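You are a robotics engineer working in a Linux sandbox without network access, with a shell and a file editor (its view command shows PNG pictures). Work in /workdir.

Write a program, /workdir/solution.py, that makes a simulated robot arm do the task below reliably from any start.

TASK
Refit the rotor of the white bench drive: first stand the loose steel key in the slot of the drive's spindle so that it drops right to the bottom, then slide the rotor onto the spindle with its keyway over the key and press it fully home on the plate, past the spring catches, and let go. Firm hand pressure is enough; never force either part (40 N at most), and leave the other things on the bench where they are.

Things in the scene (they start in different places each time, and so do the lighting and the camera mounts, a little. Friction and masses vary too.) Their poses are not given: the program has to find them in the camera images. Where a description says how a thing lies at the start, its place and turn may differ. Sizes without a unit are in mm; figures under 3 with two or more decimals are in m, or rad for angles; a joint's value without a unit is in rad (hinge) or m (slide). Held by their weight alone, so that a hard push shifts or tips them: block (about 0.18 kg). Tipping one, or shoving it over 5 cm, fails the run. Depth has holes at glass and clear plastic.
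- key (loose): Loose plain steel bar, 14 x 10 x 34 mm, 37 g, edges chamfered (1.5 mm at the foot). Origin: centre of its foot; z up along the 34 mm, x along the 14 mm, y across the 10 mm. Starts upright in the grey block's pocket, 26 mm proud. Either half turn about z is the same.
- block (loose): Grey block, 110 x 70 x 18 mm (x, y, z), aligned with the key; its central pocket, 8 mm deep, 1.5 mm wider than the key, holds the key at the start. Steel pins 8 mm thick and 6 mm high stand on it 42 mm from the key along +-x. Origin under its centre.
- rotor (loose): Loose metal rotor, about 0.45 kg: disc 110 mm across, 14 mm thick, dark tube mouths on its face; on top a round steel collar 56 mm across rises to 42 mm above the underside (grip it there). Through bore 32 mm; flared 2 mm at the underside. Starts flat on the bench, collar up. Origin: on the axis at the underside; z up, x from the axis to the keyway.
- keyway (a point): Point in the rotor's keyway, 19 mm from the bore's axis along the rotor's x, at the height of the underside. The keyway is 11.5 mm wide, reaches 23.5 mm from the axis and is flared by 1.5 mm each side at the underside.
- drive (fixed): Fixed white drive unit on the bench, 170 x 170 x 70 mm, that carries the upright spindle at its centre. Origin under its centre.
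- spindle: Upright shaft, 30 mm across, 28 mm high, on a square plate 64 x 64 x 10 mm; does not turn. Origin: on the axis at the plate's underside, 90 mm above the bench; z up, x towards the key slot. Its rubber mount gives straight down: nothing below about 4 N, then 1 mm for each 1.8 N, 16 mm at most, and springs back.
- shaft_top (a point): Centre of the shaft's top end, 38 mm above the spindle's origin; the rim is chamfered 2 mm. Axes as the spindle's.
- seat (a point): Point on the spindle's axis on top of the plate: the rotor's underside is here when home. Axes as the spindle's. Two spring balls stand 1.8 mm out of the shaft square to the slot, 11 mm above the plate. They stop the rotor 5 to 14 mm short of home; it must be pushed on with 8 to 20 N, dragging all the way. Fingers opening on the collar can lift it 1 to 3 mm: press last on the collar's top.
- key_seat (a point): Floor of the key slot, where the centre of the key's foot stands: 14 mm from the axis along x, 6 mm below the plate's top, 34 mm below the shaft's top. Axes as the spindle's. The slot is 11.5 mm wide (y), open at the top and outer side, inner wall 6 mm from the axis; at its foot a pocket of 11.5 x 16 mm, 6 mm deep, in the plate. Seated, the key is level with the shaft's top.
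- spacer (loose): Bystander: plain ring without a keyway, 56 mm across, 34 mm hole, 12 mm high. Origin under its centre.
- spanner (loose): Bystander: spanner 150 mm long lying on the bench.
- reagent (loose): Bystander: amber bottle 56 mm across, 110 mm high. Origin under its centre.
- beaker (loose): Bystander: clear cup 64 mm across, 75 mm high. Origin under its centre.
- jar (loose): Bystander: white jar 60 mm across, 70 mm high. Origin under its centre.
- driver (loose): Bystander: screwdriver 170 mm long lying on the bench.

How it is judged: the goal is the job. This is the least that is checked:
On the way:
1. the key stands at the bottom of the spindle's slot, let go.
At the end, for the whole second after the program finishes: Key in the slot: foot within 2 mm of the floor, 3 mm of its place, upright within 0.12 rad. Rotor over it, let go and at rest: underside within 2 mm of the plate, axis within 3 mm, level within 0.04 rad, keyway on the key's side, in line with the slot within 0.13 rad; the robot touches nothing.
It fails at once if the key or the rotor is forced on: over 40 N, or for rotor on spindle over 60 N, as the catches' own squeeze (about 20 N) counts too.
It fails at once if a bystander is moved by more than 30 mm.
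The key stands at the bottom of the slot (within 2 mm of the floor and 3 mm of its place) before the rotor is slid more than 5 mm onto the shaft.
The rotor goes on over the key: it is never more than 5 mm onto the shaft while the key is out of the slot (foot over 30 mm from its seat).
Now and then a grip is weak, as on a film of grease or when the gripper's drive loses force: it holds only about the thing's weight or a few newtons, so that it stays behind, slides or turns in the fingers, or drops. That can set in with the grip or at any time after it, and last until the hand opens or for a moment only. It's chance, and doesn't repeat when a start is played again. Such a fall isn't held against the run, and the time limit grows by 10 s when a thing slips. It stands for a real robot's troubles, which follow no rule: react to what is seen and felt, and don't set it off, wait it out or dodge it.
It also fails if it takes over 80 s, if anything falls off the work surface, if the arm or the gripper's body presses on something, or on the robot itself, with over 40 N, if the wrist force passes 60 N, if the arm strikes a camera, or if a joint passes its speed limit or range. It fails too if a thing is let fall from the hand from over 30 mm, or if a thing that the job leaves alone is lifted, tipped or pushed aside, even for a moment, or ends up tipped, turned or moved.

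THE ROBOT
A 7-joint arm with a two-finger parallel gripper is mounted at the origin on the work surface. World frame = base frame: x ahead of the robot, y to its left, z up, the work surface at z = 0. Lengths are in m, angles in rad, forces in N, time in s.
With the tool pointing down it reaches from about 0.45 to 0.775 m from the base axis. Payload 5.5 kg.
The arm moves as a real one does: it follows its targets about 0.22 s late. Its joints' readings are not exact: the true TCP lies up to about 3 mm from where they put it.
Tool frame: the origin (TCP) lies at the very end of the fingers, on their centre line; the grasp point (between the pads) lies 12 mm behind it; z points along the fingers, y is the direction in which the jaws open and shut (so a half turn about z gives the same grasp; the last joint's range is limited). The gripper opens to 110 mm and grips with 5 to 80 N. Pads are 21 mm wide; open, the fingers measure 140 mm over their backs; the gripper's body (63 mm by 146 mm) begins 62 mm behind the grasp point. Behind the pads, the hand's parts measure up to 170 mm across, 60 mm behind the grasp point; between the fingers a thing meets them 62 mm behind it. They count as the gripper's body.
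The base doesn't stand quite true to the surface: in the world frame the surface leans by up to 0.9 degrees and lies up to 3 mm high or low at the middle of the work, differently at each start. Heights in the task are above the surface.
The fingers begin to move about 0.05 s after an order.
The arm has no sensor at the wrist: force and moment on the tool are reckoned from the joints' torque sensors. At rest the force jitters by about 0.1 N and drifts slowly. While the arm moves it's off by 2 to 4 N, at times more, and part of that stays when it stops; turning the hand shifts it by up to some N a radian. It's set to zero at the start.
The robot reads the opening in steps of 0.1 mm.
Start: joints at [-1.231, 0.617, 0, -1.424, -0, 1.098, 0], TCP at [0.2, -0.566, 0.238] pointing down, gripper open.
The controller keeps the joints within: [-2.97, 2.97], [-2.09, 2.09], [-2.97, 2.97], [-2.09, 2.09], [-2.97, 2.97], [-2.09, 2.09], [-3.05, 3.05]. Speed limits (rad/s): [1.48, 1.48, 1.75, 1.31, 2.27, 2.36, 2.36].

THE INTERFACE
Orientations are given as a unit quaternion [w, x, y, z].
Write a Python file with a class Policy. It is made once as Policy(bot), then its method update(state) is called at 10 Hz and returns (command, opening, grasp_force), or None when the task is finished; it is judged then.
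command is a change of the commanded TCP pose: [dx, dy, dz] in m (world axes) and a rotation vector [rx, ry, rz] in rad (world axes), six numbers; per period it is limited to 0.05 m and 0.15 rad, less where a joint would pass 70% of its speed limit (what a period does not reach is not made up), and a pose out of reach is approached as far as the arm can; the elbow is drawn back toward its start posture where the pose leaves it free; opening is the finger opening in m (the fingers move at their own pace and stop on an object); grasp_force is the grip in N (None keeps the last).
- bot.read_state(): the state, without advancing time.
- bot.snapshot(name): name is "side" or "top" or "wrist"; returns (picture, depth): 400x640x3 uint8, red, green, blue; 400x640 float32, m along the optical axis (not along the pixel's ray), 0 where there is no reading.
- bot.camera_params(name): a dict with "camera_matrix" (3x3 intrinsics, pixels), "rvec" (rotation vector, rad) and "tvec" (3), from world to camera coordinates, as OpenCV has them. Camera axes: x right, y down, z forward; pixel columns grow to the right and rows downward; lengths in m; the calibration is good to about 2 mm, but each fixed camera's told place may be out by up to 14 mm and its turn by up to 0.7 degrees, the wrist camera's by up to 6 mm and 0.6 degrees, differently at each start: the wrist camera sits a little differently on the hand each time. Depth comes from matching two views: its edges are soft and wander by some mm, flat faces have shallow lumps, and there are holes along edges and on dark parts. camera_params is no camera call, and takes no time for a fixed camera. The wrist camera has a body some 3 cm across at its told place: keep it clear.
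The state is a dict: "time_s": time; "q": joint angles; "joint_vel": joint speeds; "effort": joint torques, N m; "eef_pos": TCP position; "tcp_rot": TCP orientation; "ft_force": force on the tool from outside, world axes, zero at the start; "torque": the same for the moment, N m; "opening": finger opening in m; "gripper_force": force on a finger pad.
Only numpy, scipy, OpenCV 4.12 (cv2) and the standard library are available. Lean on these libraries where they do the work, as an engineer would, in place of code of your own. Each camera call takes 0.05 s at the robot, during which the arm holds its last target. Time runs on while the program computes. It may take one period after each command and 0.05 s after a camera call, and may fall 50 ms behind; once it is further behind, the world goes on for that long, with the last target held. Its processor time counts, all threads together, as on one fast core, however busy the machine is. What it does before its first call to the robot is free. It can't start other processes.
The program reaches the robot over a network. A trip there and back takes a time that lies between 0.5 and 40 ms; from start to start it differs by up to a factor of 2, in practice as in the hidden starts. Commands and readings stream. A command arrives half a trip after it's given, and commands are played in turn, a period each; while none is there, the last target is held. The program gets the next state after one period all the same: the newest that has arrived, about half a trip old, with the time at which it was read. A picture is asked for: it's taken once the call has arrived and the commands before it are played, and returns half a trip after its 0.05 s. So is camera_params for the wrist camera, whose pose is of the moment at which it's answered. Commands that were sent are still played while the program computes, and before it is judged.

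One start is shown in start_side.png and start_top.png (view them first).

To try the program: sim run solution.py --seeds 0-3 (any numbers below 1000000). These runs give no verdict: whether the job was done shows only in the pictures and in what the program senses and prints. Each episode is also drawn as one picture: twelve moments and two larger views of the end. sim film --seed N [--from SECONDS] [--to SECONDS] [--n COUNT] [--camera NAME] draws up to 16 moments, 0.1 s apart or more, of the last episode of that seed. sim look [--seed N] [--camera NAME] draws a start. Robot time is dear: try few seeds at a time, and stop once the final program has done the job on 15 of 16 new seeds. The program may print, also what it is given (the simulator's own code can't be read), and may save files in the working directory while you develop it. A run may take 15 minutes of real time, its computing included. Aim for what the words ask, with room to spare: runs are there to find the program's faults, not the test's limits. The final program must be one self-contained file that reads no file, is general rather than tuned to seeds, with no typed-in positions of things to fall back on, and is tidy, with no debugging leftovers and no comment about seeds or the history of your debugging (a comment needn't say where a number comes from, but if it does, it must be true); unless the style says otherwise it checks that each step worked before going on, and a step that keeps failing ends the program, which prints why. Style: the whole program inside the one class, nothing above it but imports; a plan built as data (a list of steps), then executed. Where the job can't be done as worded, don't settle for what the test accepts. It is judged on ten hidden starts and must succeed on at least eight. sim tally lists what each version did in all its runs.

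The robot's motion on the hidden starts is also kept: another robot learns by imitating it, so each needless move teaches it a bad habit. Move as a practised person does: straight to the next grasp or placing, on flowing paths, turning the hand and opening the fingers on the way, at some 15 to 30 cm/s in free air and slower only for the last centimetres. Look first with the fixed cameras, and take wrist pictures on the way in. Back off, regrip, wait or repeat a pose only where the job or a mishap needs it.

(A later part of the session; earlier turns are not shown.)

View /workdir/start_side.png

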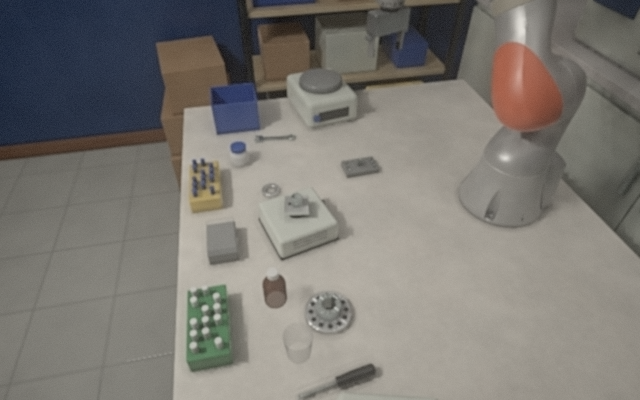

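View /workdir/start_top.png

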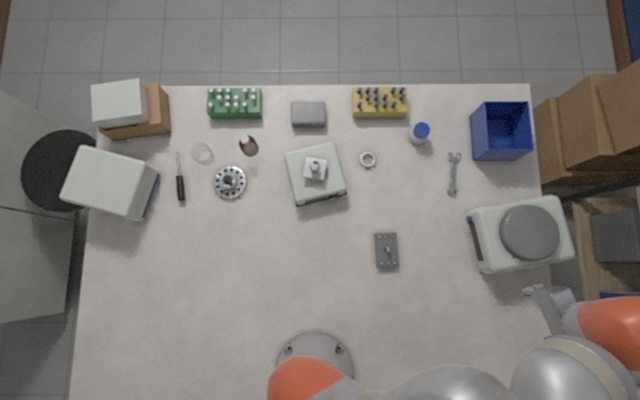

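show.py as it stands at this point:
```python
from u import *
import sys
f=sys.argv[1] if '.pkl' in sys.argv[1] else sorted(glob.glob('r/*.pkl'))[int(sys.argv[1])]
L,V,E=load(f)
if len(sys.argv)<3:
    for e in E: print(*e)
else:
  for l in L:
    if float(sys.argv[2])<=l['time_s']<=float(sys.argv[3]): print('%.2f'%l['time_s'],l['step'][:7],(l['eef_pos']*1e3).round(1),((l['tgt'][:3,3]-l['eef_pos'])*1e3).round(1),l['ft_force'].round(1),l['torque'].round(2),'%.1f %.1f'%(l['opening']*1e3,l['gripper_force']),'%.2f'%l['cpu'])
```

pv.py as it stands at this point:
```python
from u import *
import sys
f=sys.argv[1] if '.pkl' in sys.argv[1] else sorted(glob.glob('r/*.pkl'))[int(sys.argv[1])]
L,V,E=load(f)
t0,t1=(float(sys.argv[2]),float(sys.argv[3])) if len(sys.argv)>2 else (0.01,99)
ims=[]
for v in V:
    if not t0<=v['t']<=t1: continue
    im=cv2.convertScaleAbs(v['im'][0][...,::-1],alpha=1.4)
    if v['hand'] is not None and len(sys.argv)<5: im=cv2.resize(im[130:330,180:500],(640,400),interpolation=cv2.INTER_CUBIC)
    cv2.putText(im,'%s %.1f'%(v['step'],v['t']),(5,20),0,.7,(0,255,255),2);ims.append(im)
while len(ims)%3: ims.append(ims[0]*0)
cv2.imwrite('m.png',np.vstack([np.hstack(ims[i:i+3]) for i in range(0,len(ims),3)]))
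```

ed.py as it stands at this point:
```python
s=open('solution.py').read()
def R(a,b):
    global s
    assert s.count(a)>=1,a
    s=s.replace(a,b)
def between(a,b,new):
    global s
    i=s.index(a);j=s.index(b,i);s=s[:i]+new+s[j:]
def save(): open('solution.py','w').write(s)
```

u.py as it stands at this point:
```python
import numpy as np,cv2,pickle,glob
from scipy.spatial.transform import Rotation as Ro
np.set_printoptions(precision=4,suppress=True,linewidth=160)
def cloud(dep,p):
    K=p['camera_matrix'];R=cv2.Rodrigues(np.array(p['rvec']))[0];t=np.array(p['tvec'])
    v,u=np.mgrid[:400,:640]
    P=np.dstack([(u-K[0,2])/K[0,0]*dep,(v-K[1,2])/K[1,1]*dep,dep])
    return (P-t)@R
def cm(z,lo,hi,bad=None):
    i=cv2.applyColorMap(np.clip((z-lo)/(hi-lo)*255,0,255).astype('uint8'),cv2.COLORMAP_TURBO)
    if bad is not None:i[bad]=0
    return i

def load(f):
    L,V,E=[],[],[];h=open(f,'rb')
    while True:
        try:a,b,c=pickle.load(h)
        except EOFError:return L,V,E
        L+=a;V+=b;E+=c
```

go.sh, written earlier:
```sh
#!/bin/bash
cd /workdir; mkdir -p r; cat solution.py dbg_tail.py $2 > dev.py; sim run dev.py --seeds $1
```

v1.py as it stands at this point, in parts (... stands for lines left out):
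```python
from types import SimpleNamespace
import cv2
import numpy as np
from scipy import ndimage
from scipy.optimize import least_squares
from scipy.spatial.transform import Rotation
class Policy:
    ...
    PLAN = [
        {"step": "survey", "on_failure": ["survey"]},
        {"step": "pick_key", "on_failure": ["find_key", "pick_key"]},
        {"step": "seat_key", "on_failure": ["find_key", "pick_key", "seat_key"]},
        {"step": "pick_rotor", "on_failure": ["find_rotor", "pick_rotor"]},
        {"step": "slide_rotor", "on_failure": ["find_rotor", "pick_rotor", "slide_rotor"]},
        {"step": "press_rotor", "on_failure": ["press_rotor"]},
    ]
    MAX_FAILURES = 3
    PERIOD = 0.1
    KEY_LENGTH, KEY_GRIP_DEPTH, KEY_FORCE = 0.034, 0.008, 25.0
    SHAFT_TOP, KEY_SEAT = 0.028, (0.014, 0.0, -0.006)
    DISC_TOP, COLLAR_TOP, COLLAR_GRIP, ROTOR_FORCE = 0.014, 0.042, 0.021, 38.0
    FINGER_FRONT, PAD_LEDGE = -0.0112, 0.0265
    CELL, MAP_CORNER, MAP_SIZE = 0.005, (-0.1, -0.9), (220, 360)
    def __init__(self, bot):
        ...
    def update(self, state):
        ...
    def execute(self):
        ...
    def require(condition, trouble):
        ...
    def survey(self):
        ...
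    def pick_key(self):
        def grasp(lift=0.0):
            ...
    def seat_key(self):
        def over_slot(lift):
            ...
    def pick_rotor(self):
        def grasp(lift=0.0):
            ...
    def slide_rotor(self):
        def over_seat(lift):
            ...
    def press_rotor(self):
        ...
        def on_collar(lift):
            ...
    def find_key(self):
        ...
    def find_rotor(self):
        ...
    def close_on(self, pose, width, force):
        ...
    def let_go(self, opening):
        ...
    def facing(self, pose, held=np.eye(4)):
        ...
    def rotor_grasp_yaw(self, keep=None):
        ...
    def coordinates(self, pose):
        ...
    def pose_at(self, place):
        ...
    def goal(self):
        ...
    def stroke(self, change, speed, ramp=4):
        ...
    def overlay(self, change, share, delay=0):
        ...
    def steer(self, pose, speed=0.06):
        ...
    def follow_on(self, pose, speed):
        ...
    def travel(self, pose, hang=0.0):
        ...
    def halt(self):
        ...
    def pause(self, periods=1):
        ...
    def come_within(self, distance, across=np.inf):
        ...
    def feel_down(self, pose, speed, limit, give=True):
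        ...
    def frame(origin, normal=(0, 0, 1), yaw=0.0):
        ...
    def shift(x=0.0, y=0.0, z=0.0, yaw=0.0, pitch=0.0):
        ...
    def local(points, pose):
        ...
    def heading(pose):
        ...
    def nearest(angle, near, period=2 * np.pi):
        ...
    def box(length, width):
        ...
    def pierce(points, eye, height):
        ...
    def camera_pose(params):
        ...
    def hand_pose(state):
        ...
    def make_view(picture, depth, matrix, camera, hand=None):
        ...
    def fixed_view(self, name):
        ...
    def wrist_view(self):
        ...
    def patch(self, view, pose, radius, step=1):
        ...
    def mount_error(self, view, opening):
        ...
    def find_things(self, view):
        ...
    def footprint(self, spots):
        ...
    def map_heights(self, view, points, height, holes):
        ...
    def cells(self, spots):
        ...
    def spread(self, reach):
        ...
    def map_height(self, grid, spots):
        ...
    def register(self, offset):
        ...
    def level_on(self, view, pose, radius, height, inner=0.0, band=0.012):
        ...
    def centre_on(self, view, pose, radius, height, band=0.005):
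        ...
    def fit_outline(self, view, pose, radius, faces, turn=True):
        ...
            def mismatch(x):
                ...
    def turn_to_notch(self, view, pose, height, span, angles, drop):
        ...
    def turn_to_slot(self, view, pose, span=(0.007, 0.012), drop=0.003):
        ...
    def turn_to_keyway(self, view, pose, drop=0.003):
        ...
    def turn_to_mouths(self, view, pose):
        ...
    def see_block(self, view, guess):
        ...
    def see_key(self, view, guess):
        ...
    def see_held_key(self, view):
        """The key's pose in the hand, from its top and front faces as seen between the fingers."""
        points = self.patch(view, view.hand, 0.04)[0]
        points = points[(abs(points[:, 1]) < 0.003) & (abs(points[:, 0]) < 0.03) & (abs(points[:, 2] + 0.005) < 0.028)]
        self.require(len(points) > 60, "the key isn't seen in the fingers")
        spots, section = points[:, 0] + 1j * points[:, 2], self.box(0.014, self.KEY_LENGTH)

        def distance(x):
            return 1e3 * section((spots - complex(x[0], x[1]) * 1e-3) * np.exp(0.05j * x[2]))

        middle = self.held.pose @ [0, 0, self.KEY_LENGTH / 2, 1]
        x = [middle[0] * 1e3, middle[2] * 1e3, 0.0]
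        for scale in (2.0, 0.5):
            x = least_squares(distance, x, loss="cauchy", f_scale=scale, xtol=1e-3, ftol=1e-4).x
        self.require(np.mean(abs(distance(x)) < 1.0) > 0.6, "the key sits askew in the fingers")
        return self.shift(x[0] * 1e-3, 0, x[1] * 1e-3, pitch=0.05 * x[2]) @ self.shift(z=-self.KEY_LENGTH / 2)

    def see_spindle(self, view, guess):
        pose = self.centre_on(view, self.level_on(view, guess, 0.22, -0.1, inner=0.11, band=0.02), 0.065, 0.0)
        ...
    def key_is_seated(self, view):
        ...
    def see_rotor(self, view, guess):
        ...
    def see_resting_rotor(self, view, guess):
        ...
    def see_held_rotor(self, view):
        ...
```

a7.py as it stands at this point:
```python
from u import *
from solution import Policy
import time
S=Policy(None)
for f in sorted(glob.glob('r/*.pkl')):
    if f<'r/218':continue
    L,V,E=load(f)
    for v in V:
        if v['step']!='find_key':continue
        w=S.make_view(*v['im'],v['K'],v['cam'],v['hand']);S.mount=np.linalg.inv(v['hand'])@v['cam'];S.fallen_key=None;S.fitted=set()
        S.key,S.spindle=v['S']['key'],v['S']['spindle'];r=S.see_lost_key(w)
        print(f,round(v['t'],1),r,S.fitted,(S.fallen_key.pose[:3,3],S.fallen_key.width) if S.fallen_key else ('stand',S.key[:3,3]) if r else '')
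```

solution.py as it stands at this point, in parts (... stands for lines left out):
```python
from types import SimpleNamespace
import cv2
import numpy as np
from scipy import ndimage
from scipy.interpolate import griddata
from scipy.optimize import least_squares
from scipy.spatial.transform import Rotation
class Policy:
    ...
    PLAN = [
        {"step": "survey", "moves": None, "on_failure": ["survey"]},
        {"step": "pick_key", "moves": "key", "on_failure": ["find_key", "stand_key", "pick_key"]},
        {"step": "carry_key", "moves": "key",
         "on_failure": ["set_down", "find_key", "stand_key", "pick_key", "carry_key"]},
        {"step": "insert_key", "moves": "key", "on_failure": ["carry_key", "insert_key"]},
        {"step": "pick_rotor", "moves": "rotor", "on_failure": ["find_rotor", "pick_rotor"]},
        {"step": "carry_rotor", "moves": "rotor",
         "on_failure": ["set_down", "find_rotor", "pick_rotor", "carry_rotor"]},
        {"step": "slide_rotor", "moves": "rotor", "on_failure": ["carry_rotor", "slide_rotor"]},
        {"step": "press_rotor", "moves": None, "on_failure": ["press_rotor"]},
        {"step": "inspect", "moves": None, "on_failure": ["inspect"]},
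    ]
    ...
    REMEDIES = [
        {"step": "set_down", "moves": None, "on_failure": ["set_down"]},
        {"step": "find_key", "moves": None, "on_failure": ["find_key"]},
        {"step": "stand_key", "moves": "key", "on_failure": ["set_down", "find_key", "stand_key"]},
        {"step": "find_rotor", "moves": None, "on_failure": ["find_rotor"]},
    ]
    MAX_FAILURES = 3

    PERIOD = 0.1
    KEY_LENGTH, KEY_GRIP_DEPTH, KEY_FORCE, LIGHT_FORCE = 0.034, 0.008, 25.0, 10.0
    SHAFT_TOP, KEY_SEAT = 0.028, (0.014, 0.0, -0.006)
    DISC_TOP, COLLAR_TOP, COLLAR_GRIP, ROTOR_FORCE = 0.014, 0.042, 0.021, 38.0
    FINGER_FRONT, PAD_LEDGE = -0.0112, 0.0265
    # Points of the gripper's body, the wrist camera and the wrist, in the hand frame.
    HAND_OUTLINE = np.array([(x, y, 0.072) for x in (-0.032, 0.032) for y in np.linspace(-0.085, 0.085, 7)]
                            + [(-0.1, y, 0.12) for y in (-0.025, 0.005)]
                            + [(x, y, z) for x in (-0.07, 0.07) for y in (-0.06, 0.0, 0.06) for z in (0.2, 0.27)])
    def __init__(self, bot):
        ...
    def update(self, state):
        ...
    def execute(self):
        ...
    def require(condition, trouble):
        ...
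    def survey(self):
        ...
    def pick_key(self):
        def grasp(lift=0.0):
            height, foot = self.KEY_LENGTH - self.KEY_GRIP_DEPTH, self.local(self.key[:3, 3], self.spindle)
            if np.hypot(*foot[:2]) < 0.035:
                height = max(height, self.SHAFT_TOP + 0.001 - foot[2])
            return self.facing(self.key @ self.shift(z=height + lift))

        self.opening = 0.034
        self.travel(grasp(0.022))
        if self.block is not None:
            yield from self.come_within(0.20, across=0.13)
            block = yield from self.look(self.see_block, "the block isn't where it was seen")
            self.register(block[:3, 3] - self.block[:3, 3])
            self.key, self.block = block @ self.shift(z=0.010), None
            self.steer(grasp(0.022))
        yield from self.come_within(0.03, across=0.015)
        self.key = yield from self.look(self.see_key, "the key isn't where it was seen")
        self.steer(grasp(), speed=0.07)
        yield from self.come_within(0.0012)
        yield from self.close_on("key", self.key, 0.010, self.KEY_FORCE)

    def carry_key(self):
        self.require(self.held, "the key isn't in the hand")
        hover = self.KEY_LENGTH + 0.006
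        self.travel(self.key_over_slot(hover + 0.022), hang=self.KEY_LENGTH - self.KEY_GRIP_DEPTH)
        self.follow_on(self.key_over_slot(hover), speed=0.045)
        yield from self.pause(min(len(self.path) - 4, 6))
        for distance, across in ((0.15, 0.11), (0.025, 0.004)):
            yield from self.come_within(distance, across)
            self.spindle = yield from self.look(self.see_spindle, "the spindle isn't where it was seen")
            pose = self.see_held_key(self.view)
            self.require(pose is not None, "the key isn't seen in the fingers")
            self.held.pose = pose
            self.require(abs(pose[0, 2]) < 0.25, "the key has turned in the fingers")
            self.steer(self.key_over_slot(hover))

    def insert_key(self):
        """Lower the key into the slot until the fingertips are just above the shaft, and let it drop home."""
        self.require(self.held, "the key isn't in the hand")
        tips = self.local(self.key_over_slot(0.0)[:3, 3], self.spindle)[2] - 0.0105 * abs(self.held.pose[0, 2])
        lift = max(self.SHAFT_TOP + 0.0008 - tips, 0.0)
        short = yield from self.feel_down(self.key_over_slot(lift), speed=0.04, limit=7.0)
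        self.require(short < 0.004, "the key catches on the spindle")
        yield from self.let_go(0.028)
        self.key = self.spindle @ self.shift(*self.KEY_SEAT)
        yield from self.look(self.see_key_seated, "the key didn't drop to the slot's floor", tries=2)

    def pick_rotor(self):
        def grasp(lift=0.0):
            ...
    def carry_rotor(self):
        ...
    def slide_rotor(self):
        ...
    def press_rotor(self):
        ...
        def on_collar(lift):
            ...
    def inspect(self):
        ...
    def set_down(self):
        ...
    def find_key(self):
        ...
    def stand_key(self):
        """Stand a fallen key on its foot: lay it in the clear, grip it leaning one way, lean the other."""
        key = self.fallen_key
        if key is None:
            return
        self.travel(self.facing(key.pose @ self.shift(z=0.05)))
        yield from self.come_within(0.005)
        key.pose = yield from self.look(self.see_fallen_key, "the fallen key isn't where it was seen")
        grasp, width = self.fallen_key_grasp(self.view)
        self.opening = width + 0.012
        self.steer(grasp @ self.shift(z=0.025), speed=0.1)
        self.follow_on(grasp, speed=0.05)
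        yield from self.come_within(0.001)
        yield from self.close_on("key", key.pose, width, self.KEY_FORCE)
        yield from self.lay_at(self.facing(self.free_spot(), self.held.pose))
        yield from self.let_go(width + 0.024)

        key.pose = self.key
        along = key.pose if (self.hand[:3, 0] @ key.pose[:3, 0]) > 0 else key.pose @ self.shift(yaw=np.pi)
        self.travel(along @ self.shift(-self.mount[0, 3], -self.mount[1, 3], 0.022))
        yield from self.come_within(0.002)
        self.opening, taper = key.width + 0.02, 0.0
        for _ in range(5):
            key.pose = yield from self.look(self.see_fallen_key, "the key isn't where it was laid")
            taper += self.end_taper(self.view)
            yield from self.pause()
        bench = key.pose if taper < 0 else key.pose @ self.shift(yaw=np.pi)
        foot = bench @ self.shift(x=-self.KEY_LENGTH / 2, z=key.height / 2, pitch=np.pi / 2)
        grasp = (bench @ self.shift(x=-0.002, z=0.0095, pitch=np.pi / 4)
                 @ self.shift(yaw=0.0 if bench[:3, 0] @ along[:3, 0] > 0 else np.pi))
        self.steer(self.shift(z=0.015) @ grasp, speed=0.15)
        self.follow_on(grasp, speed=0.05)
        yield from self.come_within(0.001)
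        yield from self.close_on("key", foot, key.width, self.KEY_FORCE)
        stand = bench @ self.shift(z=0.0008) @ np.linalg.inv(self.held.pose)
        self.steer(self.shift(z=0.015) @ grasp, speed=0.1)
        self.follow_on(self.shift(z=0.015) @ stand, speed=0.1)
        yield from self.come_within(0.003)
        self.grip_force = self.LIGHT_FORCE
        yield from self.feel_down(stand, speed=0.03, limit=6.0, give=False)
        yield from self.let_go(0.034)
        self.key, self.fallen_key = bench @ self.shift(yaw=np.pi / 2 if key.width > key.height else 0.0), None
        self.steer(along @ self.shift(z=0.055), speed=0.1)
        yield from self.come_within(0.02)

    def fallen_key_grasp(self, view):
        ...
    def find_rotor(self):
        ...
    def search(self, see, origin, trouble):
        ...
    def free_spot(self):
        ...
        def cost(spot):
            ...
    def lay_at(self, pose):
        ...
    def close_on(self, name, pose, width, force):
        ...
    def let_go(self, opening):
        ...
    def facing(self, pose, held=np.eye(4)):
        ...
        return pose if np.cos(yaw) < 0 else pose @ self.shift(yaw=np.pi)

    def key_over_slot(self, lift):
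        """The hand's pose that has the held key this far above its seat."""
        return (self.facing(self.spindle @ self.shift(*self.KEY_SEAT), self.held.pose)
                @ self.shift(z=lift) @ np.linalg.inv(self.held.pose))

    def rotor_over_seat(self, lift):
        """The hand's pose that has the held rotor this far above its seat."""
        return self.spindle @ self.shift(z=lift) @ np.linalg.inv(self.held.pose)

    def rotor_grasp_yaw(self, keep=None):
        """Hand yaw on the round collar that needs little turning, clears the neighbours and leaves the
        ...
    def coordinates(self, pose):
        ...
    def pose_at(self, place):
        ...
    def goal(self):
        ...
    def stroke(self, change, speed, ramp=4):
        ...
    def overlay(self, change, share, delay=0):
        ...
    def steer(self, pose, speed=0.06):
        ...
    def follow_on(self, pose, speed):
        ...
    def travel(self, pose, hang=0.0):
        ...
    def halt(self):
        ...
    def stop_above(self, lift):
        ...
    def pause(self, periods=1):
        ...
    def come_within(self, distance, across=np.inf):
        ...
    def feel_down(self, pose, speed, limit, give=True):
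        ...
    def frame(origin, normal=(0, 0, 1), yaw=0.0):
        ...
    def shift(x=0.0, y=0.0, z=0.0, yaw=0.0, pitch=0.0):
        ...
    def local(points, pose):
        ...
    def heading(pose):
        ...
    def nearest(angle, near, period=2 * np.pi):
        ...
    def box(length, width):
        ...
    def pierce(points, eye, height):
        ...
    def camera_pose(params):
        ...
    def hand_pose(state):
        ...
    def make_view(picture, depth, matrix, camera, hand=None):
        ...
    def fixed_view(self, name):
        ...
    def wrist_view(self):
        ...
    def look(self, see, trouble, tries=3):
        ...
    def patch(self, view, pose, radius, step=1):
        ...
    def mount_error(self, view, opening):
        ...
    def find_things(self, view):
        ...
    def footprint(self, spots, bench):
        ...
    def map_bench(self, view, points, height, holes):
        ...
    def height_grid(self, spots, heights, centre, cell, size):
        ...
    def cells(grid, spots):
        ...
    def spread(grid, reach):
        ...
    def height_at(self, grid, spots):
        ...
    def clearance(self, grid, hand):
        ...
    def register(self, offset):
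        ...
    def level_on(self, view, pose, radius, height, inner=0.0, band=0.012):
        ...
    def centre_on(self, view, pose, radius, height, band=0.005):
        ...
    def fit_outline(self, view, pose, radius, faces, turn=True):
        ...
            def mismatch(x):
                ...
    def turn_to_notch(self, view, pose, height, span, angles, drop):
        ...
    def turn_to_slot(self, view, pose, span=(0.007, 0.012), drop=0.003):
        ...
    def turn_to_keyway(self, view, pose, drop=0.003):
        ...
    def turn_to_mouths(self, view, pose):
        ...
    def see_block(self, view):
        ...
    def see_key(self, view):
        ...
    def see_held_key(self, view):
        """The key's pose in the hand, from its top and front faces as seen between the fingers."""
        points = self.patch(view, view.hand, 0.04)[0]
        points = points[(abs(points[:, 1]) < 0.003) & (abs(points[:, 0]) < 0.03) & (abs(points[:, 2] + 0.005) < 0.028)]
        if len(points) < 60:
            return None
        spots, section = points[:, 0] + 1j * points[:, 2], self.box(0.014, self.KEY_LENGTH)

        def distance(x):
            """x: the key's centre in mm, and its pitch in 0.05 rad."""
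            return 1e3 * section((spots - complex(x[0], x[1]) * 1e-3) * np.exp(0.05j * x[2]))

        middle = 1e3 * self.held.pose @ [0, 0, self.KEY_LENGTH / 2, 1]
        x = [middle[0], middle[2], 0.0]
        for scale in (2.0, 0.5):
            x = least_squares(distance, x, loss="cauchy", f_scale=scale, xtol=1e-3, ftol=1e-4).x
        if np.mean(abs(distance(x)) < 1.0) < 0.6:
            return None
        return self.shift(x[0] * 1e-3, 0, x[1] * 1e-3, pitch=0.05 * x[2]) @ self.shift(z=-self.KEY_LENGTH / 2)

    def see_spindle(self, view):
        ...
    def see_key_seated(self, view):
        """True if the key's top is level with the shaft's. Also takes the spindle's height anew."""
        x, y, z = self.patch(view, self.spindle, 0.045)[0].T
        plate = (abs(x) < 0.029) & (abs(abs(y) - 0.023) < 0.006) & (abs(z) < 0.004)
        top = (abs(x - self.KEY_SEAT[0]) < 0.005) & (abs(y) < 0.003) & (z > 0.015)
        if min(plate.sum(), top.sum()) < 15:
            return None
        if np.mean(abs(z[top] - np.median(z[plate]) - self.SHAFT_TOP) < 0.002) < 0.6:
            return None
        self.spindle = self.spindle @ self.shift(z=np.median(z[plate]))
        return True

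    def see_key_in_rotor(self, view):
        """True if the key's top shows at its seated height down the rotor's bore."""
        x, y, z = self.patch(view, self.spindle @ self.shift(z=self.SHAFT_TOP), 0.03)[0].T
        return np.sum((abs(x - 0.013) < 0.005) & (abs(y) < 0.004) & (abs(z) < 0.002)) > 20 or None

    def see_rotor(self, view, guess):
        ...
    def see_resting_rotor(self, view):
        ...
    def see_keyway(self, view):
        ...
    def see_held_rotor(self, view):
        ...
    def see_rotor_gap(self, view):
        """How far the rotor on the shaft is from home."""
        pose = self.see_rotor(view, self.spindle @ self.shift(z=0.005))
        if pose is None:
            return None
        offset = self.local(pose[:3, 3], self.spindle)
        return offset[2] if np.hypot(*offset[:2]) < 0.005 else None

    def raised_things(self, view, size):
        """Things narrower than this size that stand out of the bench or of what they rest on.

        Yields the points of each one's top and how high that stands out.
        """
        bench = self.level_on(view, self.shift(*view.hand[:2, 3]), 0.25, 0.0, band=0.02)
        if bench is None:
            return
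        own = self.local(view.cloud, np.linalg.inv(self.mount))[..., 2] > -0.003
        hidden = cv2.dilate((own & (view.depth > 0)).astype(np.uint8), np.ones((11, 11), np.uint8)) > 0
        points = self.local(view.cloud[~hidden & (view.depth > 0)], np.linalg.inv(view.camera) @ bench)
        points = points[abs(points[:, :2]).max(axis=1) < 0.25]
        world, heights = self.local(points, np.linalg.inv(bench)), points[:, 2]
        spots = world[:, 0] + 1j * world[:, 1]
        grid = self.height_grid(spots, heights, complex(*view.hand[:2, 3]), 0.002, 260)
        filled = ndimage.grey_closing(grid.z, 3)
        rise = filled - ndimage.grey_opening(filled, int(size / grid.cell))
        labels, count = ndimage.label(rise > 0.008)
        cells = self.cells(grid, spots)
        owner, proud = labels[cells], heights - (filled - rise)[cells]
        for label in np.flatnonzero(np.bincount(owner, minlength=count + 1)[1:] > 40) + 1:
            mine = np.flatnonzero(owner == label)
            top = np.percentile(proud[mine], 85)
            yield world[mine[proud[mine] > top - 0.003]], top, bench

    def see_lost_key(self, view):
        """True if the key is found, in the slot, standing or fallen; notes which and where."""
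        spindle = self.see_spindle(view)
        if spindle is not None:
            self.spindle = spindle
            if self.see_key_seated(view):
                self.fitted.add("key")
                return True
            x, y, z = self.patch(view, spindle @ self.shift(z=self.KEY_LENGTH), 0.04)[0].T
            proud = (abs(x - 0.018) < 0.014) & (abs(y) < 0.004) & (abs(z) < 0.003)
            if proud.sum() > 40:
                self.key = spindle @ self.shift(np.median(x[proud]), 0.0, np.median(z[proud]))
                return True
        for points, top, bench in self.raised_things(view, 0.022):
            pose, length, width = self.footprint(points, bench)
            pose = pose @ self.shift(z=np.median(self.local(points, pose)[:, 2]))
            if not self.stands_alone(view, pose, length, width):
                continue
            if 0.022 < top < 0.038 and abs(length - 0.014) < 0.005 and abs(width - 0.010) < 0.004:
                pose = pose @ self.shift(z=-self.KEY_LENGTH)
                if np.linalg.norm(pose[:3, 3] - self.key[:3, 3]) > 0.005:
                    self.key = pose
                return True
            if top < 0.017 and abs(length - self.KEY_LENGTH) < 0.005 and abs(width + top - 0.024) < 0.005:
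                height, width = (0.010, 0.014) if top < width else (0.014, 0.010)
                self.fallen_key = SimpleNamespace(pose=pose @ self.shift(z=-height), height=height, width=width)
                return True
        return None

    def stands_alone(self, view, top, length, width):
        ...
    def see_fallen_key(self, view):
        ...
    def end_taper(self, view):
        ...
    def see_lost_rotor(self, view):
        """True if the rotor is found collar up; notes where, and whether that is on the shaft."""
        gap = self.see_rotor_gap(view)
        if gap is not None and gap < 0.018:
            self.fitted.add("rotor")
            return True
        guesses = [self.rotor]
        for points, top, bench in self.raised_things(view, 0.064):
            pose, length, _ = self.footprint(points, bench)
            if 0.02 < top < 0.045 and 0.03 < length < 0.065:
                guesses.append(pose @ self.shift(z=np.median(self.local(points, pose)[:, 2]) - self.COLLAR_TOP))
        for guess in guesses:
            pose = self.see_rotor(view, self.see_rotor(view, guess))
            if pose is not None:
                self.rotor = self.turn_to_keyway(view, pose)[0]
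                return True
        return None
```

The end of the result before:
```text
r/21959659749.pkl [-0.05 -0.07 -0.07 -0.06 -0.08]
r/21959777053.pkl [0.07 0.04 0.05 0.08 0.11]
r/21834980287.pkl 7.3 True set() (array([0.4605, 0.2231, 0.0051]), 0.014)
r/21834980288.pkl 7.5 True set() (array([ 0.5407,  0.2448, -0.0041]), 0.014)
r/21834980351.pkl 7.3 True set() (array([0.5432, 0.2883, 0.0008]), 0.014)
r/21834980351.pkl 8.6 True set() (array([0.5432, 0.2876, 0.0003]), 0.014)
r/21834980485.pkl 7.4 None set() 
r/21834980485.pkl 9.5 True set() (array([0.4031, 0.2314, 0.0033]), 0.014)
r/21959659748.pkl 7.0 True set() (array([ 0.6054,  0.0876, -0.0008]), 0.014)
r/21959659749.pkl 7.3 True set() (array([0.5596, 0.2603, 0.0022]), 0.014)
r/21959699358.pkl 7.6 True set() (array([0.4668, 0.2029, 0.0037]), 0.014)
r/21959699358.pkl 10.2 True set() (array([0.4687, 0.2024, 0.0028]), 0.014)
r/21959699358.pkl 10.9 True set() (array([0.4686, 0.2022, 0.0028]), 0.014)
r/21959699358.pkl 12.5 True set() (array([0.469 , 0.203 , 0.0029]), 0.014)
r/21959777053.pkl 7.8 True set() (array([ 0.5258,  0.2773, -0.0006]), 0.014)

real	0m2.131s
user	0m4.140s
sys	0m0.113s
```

```bash
cd /workdir; sed -i 's/for _ in range(5):/for _ in range(4):/' solution.py; cat > inj.py <<'E'

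import os
_D = Policy
class Policy(_D):
    """Development only: injects one mishap, to test the recoveries."""
    def update(s, st):
        r = super().update(st)
        if r is None: return r
        if not hasattr(s,'k'):
            s.k=0
            for i in range(99):
                try: os.close(os.open('/workdir/locks/%d'%i,os.O_CREAT|os.O_EXCL)); break
                except FileExistsError: pass
            s.case=CASES[i%len(CASES)]; print('inject',s.case)
        step,tick,dur,extra=s.case
        if s.stepname==step or 0<s.k-tick<max(dur,0): 
            s.k+=1
            if 0<=s.k-tick-1<dur:
                if s.k==tick+1: s.w=st['opening']
                return r[0], s.w+extra, r[2]
        return r
    def insert_key(s):
        if s.case[0]=='keyoff' and s.k==0: s.k=1; s.spindle=s.spindle@s.shift(*s.case[3])
        return (yield from super().insert_key())
    def slide_rotor(s):
        if s.case[0]=='rotoff' and s.k==0: s.k=1; s.held.pose=s.held.pose@s.shift(*s.case[3])
        return (yield from super().slide_rotor())
    def carry_rotor(s):
        yield from super().carry_rotor()
        if s.case[0]=='rotask' and s.k==0: s.k=1; raise RuntimeError('injected askew')
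    def carry_key(s):
        yield from super().carry_key()
        if s.case[0]=='keyask' and s.k==0: s.k=1; raise RuntimeError('injected askew')
E
cat > mk.sh <<'E'
cd /workdir; rm -rf locks; mkdir locks; (cat inj.py; echo "CASES=$2") > inj_c.py; ./go.sh $1 inj_c.py | grep -v drawn
E
bash mk.sh 18-25 "[('carry_key',0,4,.002),('insert_key',3,2,.003),('carry_rotor',0,7,.002),('carry_rotor',9,3,.004),('keyoff',0,0,(.004,0,0)),('rotoff',0,0,(0,0,0,.5)),('rotask',0,0,0),('keyask',0,0,0)]"
```

```text
seed 18: ran (32.48 s, 0.94 s of it while the program computed)
  peaks (forces smoothed over 0.04 s; joint_speed as a share of its limit): {'wrist_N': 2.73, 'joint_speed': 0.34}
  printed:
    /workdir/r/22083610113.pkl
    inject ('insert_key', 3, 2, 0.003)
    9.4 s: insert_key failed: the key slipped out of the fingers
    9.4 s: carry_key failed: the key isn't in the hand
    15.2 s: find_key failed: the key isn't seen anywhere
    20.5 s: find_key failed: the key isn't seen anywhere
    25.8 s: find_key failed: the key isn't seen anywhere
    31.1 s: find_key failed: the key isn't seen anywhere
    Giving up: find_key keeps failing.
seed 19: ran (25.73 s, 0.07 s of it while the program computed)
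  peaks (forces smoothed over 0.04 s; joint_speed as a share of its limit): {'wrist_N': 24.03, 'joint_speed': 0.33}
  printed:
    /workdir/r/22083556031.pkl
    inject ('carry_rotor', 0, 7, 0.002)
    13.9 s: carry_rotor failed: the rotor slipped out of the fingers
    24.3 s: the rotor is home over the key.
seed 20: ran (13.96 s, 0.83 s of it while the program computed)
  peaks (forces smoothed over 0.04 s; joint_speed as a share of its limit): {'wrist_N': 3.58, 'joint_speed': 0.36}
  printed:
    /workdir/r/22083631879.pkl
    inject ('carry_rotor', 9, 3, 0.004)
    7.5 s: insert_key failed: the key didn't drop to the slot's floor
    7.5 s: carry_key failed: the key isn't in the hand
    9.6 s: find_key failed: the key isn't seen anywhere
    10.6 s: find_key failed: the key isn't seen anywhere
    11.2 s: find_key failed: the key isn't seen anywhere
    12.5 s: find_key failed: the key isn't seen anywhere
    Giving up: find_key keeps failing.
seed 21: ran (22.67 s, 0.06 s of it while the program computed)
  peaks (forces smoothed over 0.04 s; joint_speed as a share of its limit): {'wrist_N': 23.43, 'joint_speed': 0.5}
  printed:
    /workdir/r/22083542806.pkl
    inject ('carry_key', 0, 4, 0.002)
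    4.4 s: carry_key failed: the key slipped out of the fingers
    21.3 s: the rotor is home over the key.
seed 22: ran (26.82 s)
  peaks (forces smoothed over 0.04 s; joint_speed as a share of its limit): {'wrist_N': 23.26, 'joint_speed': 0.51}
  printed:
    /workdir/r/22105333478.pkl
    inject ('keyoff', 0, 0, (0.004, 0, 0))
    10.2 s: insert_key failed: the key didn't drop to the slot's floor
    10.2 s: carry_key failed: the key isn't in the hand
    25.4 s: the rotor is home over the key.
seed 23: ran (24.06 s)
  peaks (forces smoothed over 0.04 s; joint_speed as a share of its limit): {'wrist_N': 22.96, 'joint_speed': 0.41}
  printed:
    /workdir/r/22115131170.pkl
    inject ('rotoff', 0, 0, (0, 0, 0, 0.5))
    16.5 s: slide_rotor failed: the rotor catches on the top of the shaft or key
    22.6 s: the rotor is home over the key.
seed 24: ran (32.12 s, 0.13 s of it while the program computed)
  peaks (forces smoothed over 0.04 s; joint_speed as a share of its limit): {'wrist_N': 23.76, 'joint_speed': 0.51}
  printed:
    /workdir/r/22120816214.pkl
    inject ('rotask', 0, 0, 0)
    13.2 s: carry_rotor failed: injected askew
    30.7 s: the rotor is home over the key.
seed 25: ran (31.5 s, 0.16 s of it while the program computed)
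  peaks (forces smoothed over 0.04 s; joint_speed as a share of its limit): {'wrist_N': 23.74, 'joint_speed': 0.4}
  printed:
    /workdir/r/22124114517.pkl
    inject ('keyask', 0, 0, 0)
    5.3 s: carry_key failed: injected askew
    30.1 s: the rotor is home over the key.
8 run
```

```bash
cd /workdir; python3 show.py r/22083631879.pkl | head -28;python3 show.py r/22083631879.pkl 5.4 7.7; python3 pv.py r/22083631879.pkl 4.5 8.2; cp m.png m1.png; python3 pv.py r/22083610113.pkl 9 14 f; python3 -c "
import cv2,numpy as np
cv2.imwrite('m.png',np.vstack([cv2.imread('m1.png'),cv2.imread('m.png')]))"
```

View /workdir/m.png

```text
0.0 survey
0.0 turn_to_slot_share 0.74
0.0 turn_to_slot ([503.7, -26.1, 111.7], 27.2, [-4.0, 19.0])
0.0 turn_to_keyway_share 0.82
0.0 turn_to_keyway ([516.0, 144.8, 8.4], 153.0, [-4.0, 19.0])
0.0 mount_error [-0.0007  0.0011  0.003 ]
0.0 pick_key
1.42 see_block ([409.1, -306.9, 3.9], 16.6, [1.0, 6.0])
2.08 see_key ([410.0, -307.1, 12.9], 16.6, [1.0, 6.0])
3.34 carry_key
4.84 turn_to_slot_share 0.91
4.84 turn_to_slot ([505.5, -18.1, 101.9], 28.1, [1.0, 12.0])
4.84 see_spindle ([505.5, -18.1, 101.9], 28.1, [1.0, 12.0])
4.84 see_held_key ([-0.3, 0.0, -25.6], 0.0, [-0.0, 0.0])
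5.5 turn_to_slot_share 0.83
5.5 turn_to_slot ([505.0, -17.9, 101.9], 28.1, [0.0, 12.0])
5.5 see_spindle ([505.0, -17.9, 101.9], 28.1, [0.0, 12.0])
5.5 see_held_key ([-0.1, 0.0, -25.7], 0.0, [-2.0, 0.0])
5.5 insert_key
7.27 see_key_seated None
7.53 see_key_seated None
7.53 carry_key
7.53 set_down
7.53 find_key
7.99 turn_to_slot_share 0.8
7.99 turn_to_slot ([505.6, -17.9, 102.1], 28.1, [-0.0, 13.0])
7.99 see_spindle ([505.6, -17.9, 102.1], 28.1, [-0.0, 13.0])
7.99 see_key_seated None
5.40 carry_k [517.  -16.8 182.3] [ 0.6  6.  -9.9] [-4.7 -6.9  1.4] [-0.21  0.27  0.64] 9.7 25.0 0.00
5.50 insert_ [517.3 -13.2 180.2] [  0.    2.5 -12.2] [-4.2 -6.9  1.7] [-0.18  0.26  0.59] 9.7 25.0 0.02
5.67 insert_ [517.5 -11.3 175. ] [ -0.3   0.6 -11.3] [-3.3 -6.4  1.5] [-0.14  0.21  0.47] 9.7 25.0 0.00
5.77 insert_ [517.5 -10.9 172. ] [ -0.3   0.2 -12.4] [-4.4 -6.7  0.4] [-0.29  0.26  0.62] 9.7 25.0 0.00
5.87 insert_ [517.4 -10.8 168.3] [ -0.2  -0.  -12.6] [-4.5 -8.2  0.8] [-0.28  0.26  0.63] 9.7 25.0 0.00
5.97 insert_ [517.3 -10.7 164.3] [ -0.1  -0.1 -12.5] [-4.  -6.8  1.3] [-0.21  0.24  0.56] 9.7 25.0 0.00
6.07 insert_ [517.2 -10.7 160.4] [ -0.   -0.1 -12.4] [-3.5 -6.2  0.6] [-0.21  0.21  0.48] 9.7 25.0 0.00
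6.17 insert_ [517.2 -10.8 156.5] [ -0.   -0.2 -12.3] [-2.8 -7.   0.3] [-0.29  0.16  0.41] 9.7 25.0 0.00
6.27 insert_ [517.2 -10.8 152.6] [ -0.   -0.2 -12.3] [-4.3 -6.2  2.6] [-0.01  0.28  0.57] 9.7 25.0 0.00
6.37 insert_ [517.2 -10.9 148.7] [ -0.   -0.2 -12.3] [-4.5 -6.7  1.8] [-0.15  0.27  0.6 ] 9.7 25.0 0.00
6.47 insert_ [517.2 -10.9 144.8] [ -0.   -0.2 -12.3] [-3.5 -6.8  1.6] [-0.16  0.22  0.49] 9.7 25.0 0.00
6.57 insert_ [517.2 -10.9 141. ] [ -0.   -0.1 -10.3] [-4.1 -7.6  1.2] [-0.22  0.26  0.58] 9.7 25.0 0.00
6.67 insert_ [517.2 -11.  137.2] [-0.  -0.1 -6.5] [-3.1 -7.   1. ] [-0.22  0.19  0.46] 9.7 25.0 0.00
6.77 insert_ [517.2 -11.  134. ] [ 0.  -0.1 -3.4] [-3.8 -6.4  1.7] [-0.11  0.26  0.53] 9.7 25.0 0.00
6.87 insert_ [517.1 -11.1 132.1] [ 0.  -0.  -1.5] [-4.  -6.6  0.9] [-0.18  0.24  0.54] 9.7 25.0 0.00
6.97 insert_ [517.1 -11.1 131.3] [ 0.  -0.  -0.6] [-4.3 -6.7  0.9] [-0.19  0.26  0.55] 9.7 25.0 0.00
7.07 insert_ [517.1 -11.1 130.9] [ 0.  -0.  -0.2] [-4.5 -7.   1. ] [-0.22  0.26  0.6 ] 9.7 25.0 0.00
7.17 insert_ [517.2 -11.1 130.7] [ 0.   0.  -0.1] [-4.5 -7.   1.5] [-0.2   0.26  0.6 ] 16.5 0.0 0.00
7.27 insert_ [517.2 -11.1 130.7] [ 0. -0. -0.] [-4.4 -7.   1.2] [-0.22  0.27  0.61] 26.6 0.0 0.01
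7.42 insert_ [517.2 -11.1 130.7] [ 0. -0. -0.] [-4.6 -7.1  1.3] [-0.22  0.28  0.61] 27.9 0.0 0.00
7.53 find_ke [517.2 -11.1 130.7] [-0.  0. -0.] [-4.5 -7.1  1.6] [-0.23  0.27  0.62] 27.9 0.0 0.01
7.69 find_ke [517.2 -11.1 130.7] [-0. -0. -0.] [-4.7 -7.1  1.4] [-0.23  0.28  0.61] 31.4 0.0 0.00
```

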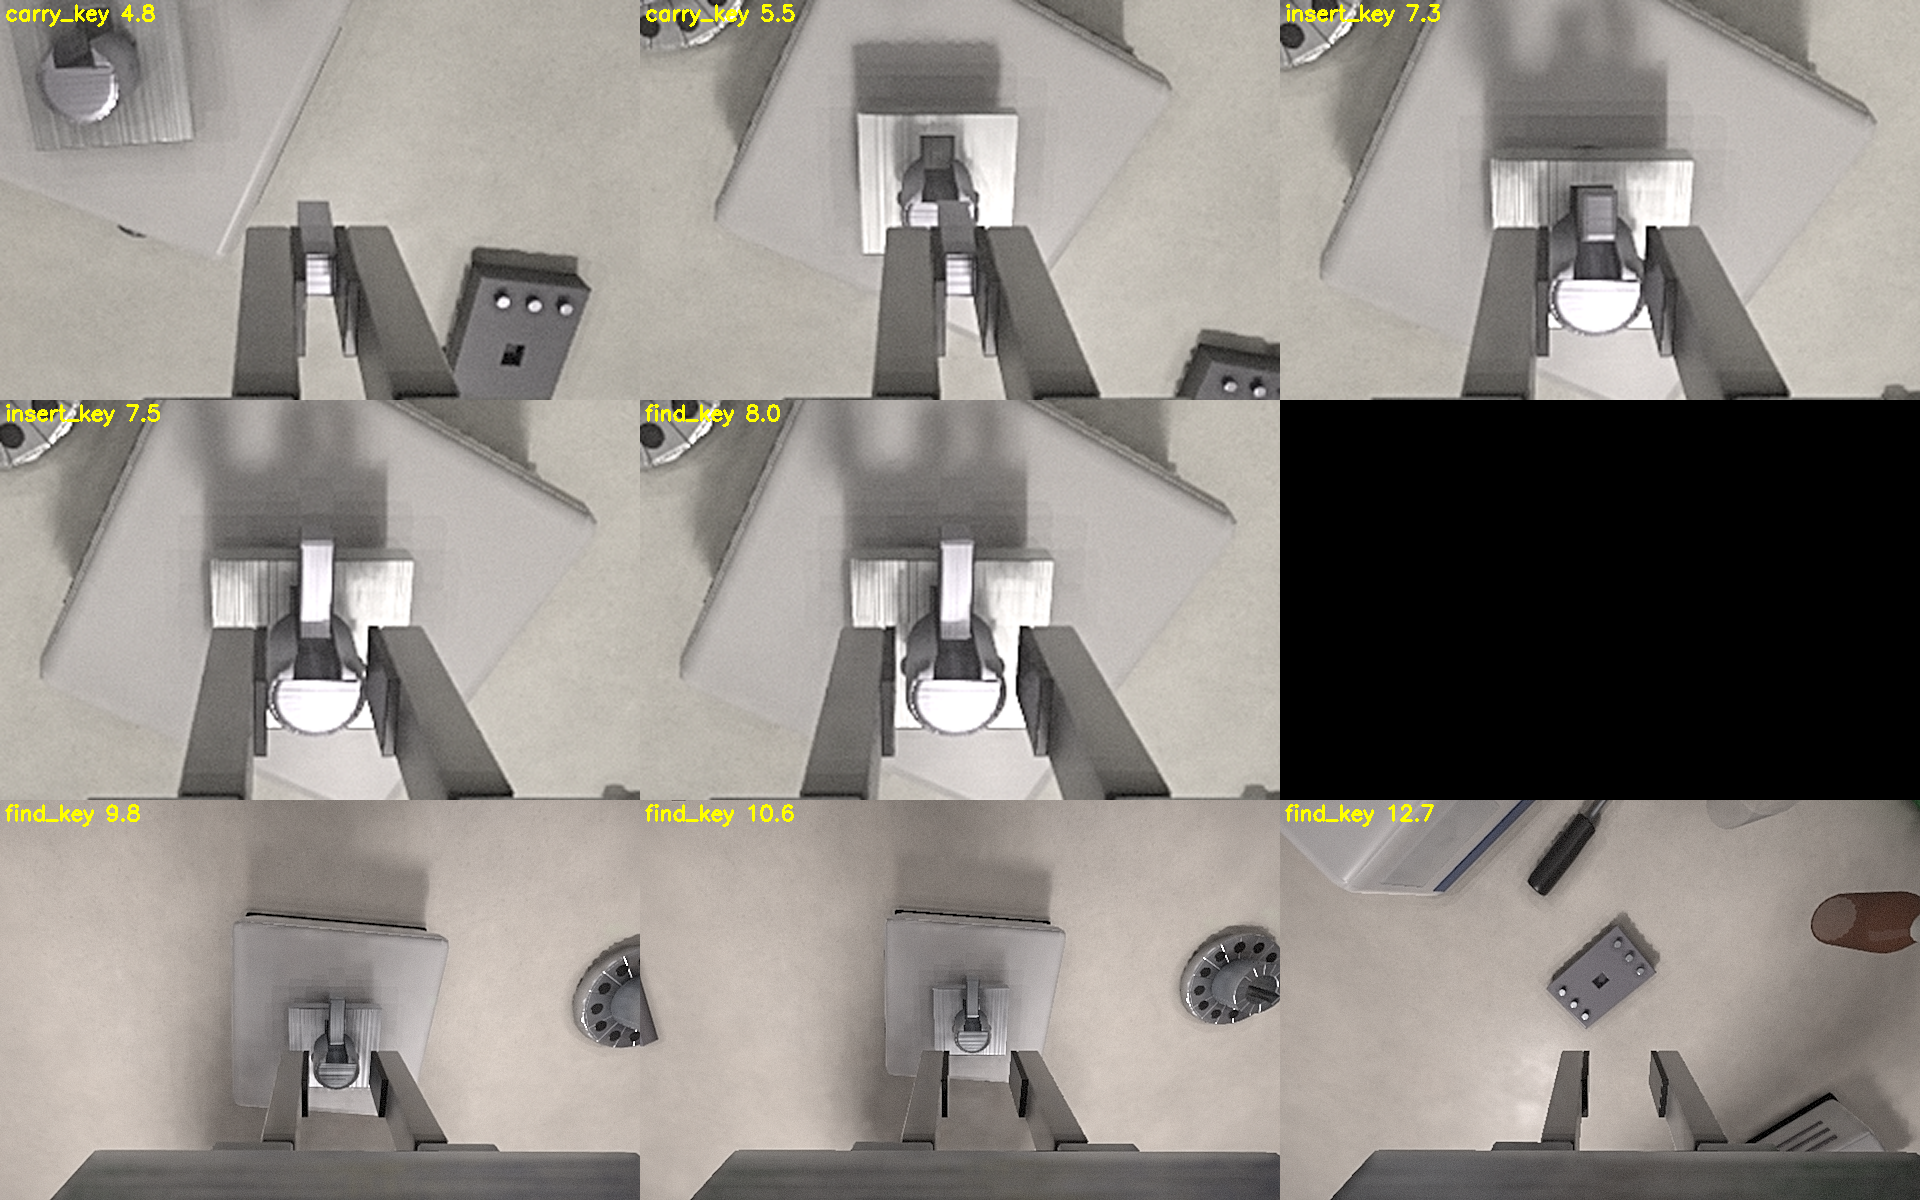

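```bash
cd /workdir; python3 - <<'E'
from ed import R,between,save
R("    KEY_LENGTH, KEY_GRIP_DEPTH, KEY_FORCE, LIGHT_FORCE = 0.034, 0.008, 25.0, 10.0\n","""    KEY_LENGTH, KEY_FORCE, LIGHT_FORCE = 0.034, 25.0, 10.0
    # The fingers grip the part of the key that will stand out of the slot, so they pass beside the shaft.
    KEY_GRIP_HEIGHT, KEY_GRIP_OFFSET = 0.016, 0.0115
""")
between("            height, foot = self.KEY_LENGTH","        self.opening = 0.034\n        self.travel(grasp",'''            return self.facing(self.key) @ self.shift(x=offset, z=self.KEY_GRIP_HEIGHT + lift)

        offset = -self.KEY_GRIP_OFFSET * np.sign(self.spindle[:2, 0] @ self.spindle[:2, 3])
''')
R("grasp(0.022)","grasp(0.032)")
R("self.steer(grasp(), speed=0.07)","self.steer(grasp(), speed=0.08)")
R("hang=self.KEY_LENGTH - self.KEY_GRIP_DEPTH","hang=self.KEY_GRIP_HEIGHT")
R('''            self.require(abs(pose[0, 2]) < 0.25, "the key has turned in the fingers")
            self.steer(self.key_over_slot(hover))
''','''            self.steer(self.key_over_slot(hover))
        hand = np.linalg.inv(self.spindle) @ self.key_over_slot(0.0)
        pad_edge = min((hand @ [x, 0, z, 1])[0] for x in (-0.0105, 0.0105) for z in (0.0, 0.016))
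        self.require(pad_edge > 0.0135 and hand[2, 2] > np.cos(0.25), "the key has shifted in the fingers")
''')
between('        """Lower the key into the slot until','        yield from self.let_go(0.028)','''        """Lower the key to the slot's floor and let go."""
        self.require(self.held, "the key isn't in the hand")
        short = yield from self.feel_down(self.key_over_slot(0.0003), speed=0.045, limit=8.0)
        self.require(short < 0.0025, "the key catches on the spindle")
''')
R('"the key didn\'t drop to the slot\'s floor"','"the key isn\'t on the slot\'s floor"')
between('        """The hand\'s pose that has the held key','    def rotor_over_seat','''        """The hand's pose that has the held key this far above its seat, the fingers on its outer side."""
        grip, (x, y, z) = np.linalg.inv(self.held.pose), self.KEY_SEAT
        return self.spindle @ self.shift(x, y, z + lift, yaw=0.0 if grip[0, 3] > 0 else np.pi) @ grip

''')
between("        points = self.patch(view, view.hand, 0.04)[0]","        if len(points) < 60:",'''        middle = self.held.pose @ [0, 0, self.KEY_LENGTH / 2, 1]
        points = self.patch(view, view.hand, 0.045)[0]
        points = points[(abs(points - [middle[0], 0, -0.004]) < [0.018, 0.003, 0.028]).all(axis=1)]
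''')
R('''        middle = 1e3 * self.held.pose @ [0, 0, self.KEY_LENGTH / 2, 1]
        x = [middle[0], middle[2], 0.0]''','''        x = [1e3 * middle[0], 1e3 * middle[2], 0.0]''')
R("if np.mean(abs(distance(x)) < 1.0) < 0.6:","if np.mean(abs(distance(x)) < 1.0) < 0.5:")
between('        """True if the key\'s top is level with the shaft\'s.','    def see_key_in_rotor','''        """True if the key's top is level with the shaft's."""
        x, y, z = self.patch(view, self.spindle @ self.shift(z=self.SHAFT_TOP), 0.035)[0].T
        top = z[(abs(x - self.KEY_SEAT[0]) < 0.005) & (abs(y) < 0.003) & (z > -0.012)]
        return (len(top) > 15 and np.mean(abs(top) < 0.002) > 0.6) or None

''')
R('''        points = points[abs(points[:, :2]).max(axis=1) < 0.25]
''','''        points = points[(abs(points[:, :2]).max(axis=1) < 0.25) & (points[:, 2] < ceiling)]
''')
R("def raised_things(self, view, size):","def raised_things(self, view, size, ceiling):")
R("self.raised_things(view, 0.022)","self.raised_things(view, 0.022, ceiling=0.12)")
R("self.raised_things(view, 0.064)","self.raised_things(view, 0.064, ceiling=0.19)")
R('''            top = np.percentile(proud[mine], 85)
            yield world[mine[proud[mine] > top - 0.003]], top, bench
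''','''            top = mine[heights[mine] > np.percentile(heights[mine], 85) - 0.003]
            yield world[top], np.percentile(proud[top], 30), bench
''')
R("Yields the points of each one's top and how high that stands out.","Yields the points of each one's top, how high that stands out, and the bench's pose.")
save()
E
sed -i "s/if f<'r\/218'/if f<'r\/218' or f in('r\/22083556031.pkl',)/" a7.py; python3 a7.py
cat > a8.py <<'E'
from u import *
from solution import Policy
S=Policy(None)
for f,i in(('r/22083631879.pkl',0),('r/22083631879.pkl',1),('r/22083610113.pkl',0),('r/22083610113.pkl',1)):
    L,V,E=load(f);v=[v for v in V if v['step']=='find_key'][i]
    w=S.make_view(*v['im'],v['K'],v['cam'],v['hand']);S.mount=np.linalg.inv(v['hand'])@v['cam'];sp=v['S']['spindle']
    q=S.patch(w,sp,.06)[0]*1e3;m=abs(q[:,1])<3
    print([round(float(np.median(q[m&(abs(q[:,0]-s)<1),2])),1) for s in range(8,52,3)])
    for p,t,b in S.raised_things(w,.022,.12):
        P,l,wd=S.footprint(p,b)
        if np.linalg.norm(P[:2,3]-sp[:2,3])<.06: print(' ',len(p),round(t,4),round(l,4),round(wd,4),S.local(p.mean(0),sp))
E
python3 a8.py
```

```text
r/21834980287.pkl 7.3 True set() (array([0.4605, 0.2231, 0.0051]), 0.014)
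r/21834980288.pkl 7.5 True set() (array([ 0.5407,  0.245 , -0.004 ]), 0.014)
r/21834980351.pkl 7.3 True set() (array([0.5433, 0.2883, 0.0008]), 0.014)
r/21834980351.pkl 8.6 True set() (array([0.5432, 0.2876, 0.0003]), 0.014)
r/21834980485.pkl 7.4 None set() 
r/21834980485.pkl 9.5 True set() (array([0.4031, 0.2314, 0.0033]), 0.014)
r/21959659748.pkl 7.0 True set() (array([ 0.6054,  0.0876, -0.0008]), 0.014)
r/21959659749.pkl 7.3 True set() (array([0.5596, 0.2603, 0.0022]), 0.014)
r/21959699358.pkl 7.6 True set() (array([0.4668, 0.2029, 0.0037]), 0.014)
r/21959699358.pkl 10.2 True set() (array([0.4687, 0.2024, 0.0028]), 0.014)
r/21959699358.pkl 10.9 True set() (array([0.4686, 0.2022, 0.0028]), 0.014)
r/21959699358.pkl 12.5 True set() (array([0.469 , 0.203 , 0.0029]), 0.014)
r/21959777053.pkl 7.8 True set() (array([ 0.5258,  0.2773, -0.0006]), 0.014)
r/22083542806.pkl 4.8 True set() ('stand', array([ 0.6281, -0.2244,  0.0127]))
r/22083610113.pkl 9.8 None set() 
r/22083610113.pkl 10.6 None set() 
r/22083610113.pkl 12.7 None set() 
r/22083610113.pkl 15.2 None set() 
r/22083610113.pkl 15.8 None set() 
r/22083610113.pkl 15.8 None set() 
r/22083610113.pkl 18.0 None set() 
r/22083610113.pkl 20.5 None set() 
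r/22083610113.pkl 21.0 None set() 
r/22083610113.pkl 21.0 None set() 
r/22083610113.pkl 23.3 None set() 
r/22083610113.pkl 25.8 None set() 
r/22083610113.pkl 26.3 None set() 
r/22083610113.pkl 26.3 None set() 
r/22083610113.pkl 28.6 None set() 
r/22083610113.pkl 31.1 None set() 
r/22083631879.pkl 8.0 None set() 
r/22083631879.pkl 9.0 None set() 
r/22083631879.pkl 9.0 None set() 
r/22083631879.pkl 9.6 None set() 
r/22083631879.pkl 10.0 None set() 
r/22083631879.pkl 10.0 None set() 
r/22083631879.pkl 10.6 None set() 
r/22083631879.pkl 10.6 None set() 
r/22083631879.pkl 11.2 None set() 
r/22083631879.pkl 11.2 None set() 
r/22083631879.pkl 11.2 None set() 
r/22083631879.pkl 11.2 None set() 
r/22083631879.pkl 12.0 None set() 
r/22083631879.pkl 12.0 None set() 
r/22083631879.pkl 12.5 None set() 
r/22083631879.pkl 12.5 None set() 
r/22105333478.pkl 10.7 True set() ('stand', array([ 0.6059, -0.028 ,  0.0986]))
r/22124114517.pkl 10.4 None set() 
r/22124114517.pkl 11.8 True set() ('stand', array([0.2432, 0.3787, 0.0045]))
[13.6, 12.3, 14.1, 14.2, 14.2, 14.4, 14.3, 14.2, 14.1, 14.1, 108.6, 13.8, 8.9, -30.1, -29.9]
  1015 0.0125 0.0415 0.0235 [ 0.0252 -0.0003  0.0141]
  364 0.0282 0.0206 0.0173 [ 0.0249 -0.0265  0.    ]
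[8.7, 13.6, 14.2, 14.5, 14.4, 14.3, 14.4, 14.4, 14.4, 14.4, 14.0, 13.0, 6.6, -29.3, -29.2]
  633 0.0124 0.0655 0.0322 [ 0.0194 -0.0004  0.0146]
  44 0.01 0.0116 0.0049 [-0.0262 -0.0283 -0.0001]
  65 0.0185 0.0158 0.0054 [0.0278 0.0295 0.0002]
  29 0.0261 0.0078 0.0028 [ 0.0308  0.0174 -0.0002]
  90 0.0238 0.0156 0.0062 [ 0.0298 -0.0251  0.0001]
[20.3, 11.9, 14.2, 14.2, 14.2, 14.0, 14.1, 14.2, 14.1, 13.8, 13.0, 13.0, 8.3, -30.1, -29.7]
  11 0.0795 0.0131 0.0023 [-0.0465  0.0091 -0.0198]
  972 0.0129 0.0683 0.0289 [ 0.0223 -0.0003  0.0145]
  13 0.0067 0.0078 0.0024 [ 0.0294 -0.0316 -0.0016]
  55 0.0261 0.0126 0.0013 [ 0.0325  0.0255 -0.0011]
[10.0, 13.4, 14.3, 14.3, 14.4, 14.4, 13.8, 13.9, 13.9, 14.6, 13.9, 13.3, 7.2, -29.5, -28.8]
  666 0.0126 0.066 0.0313 [ 0.0202 -0.      0.0146]
  17 0.0253 0.0052 0.0008 [ 0.0317  0.0275 -0.0019]
```

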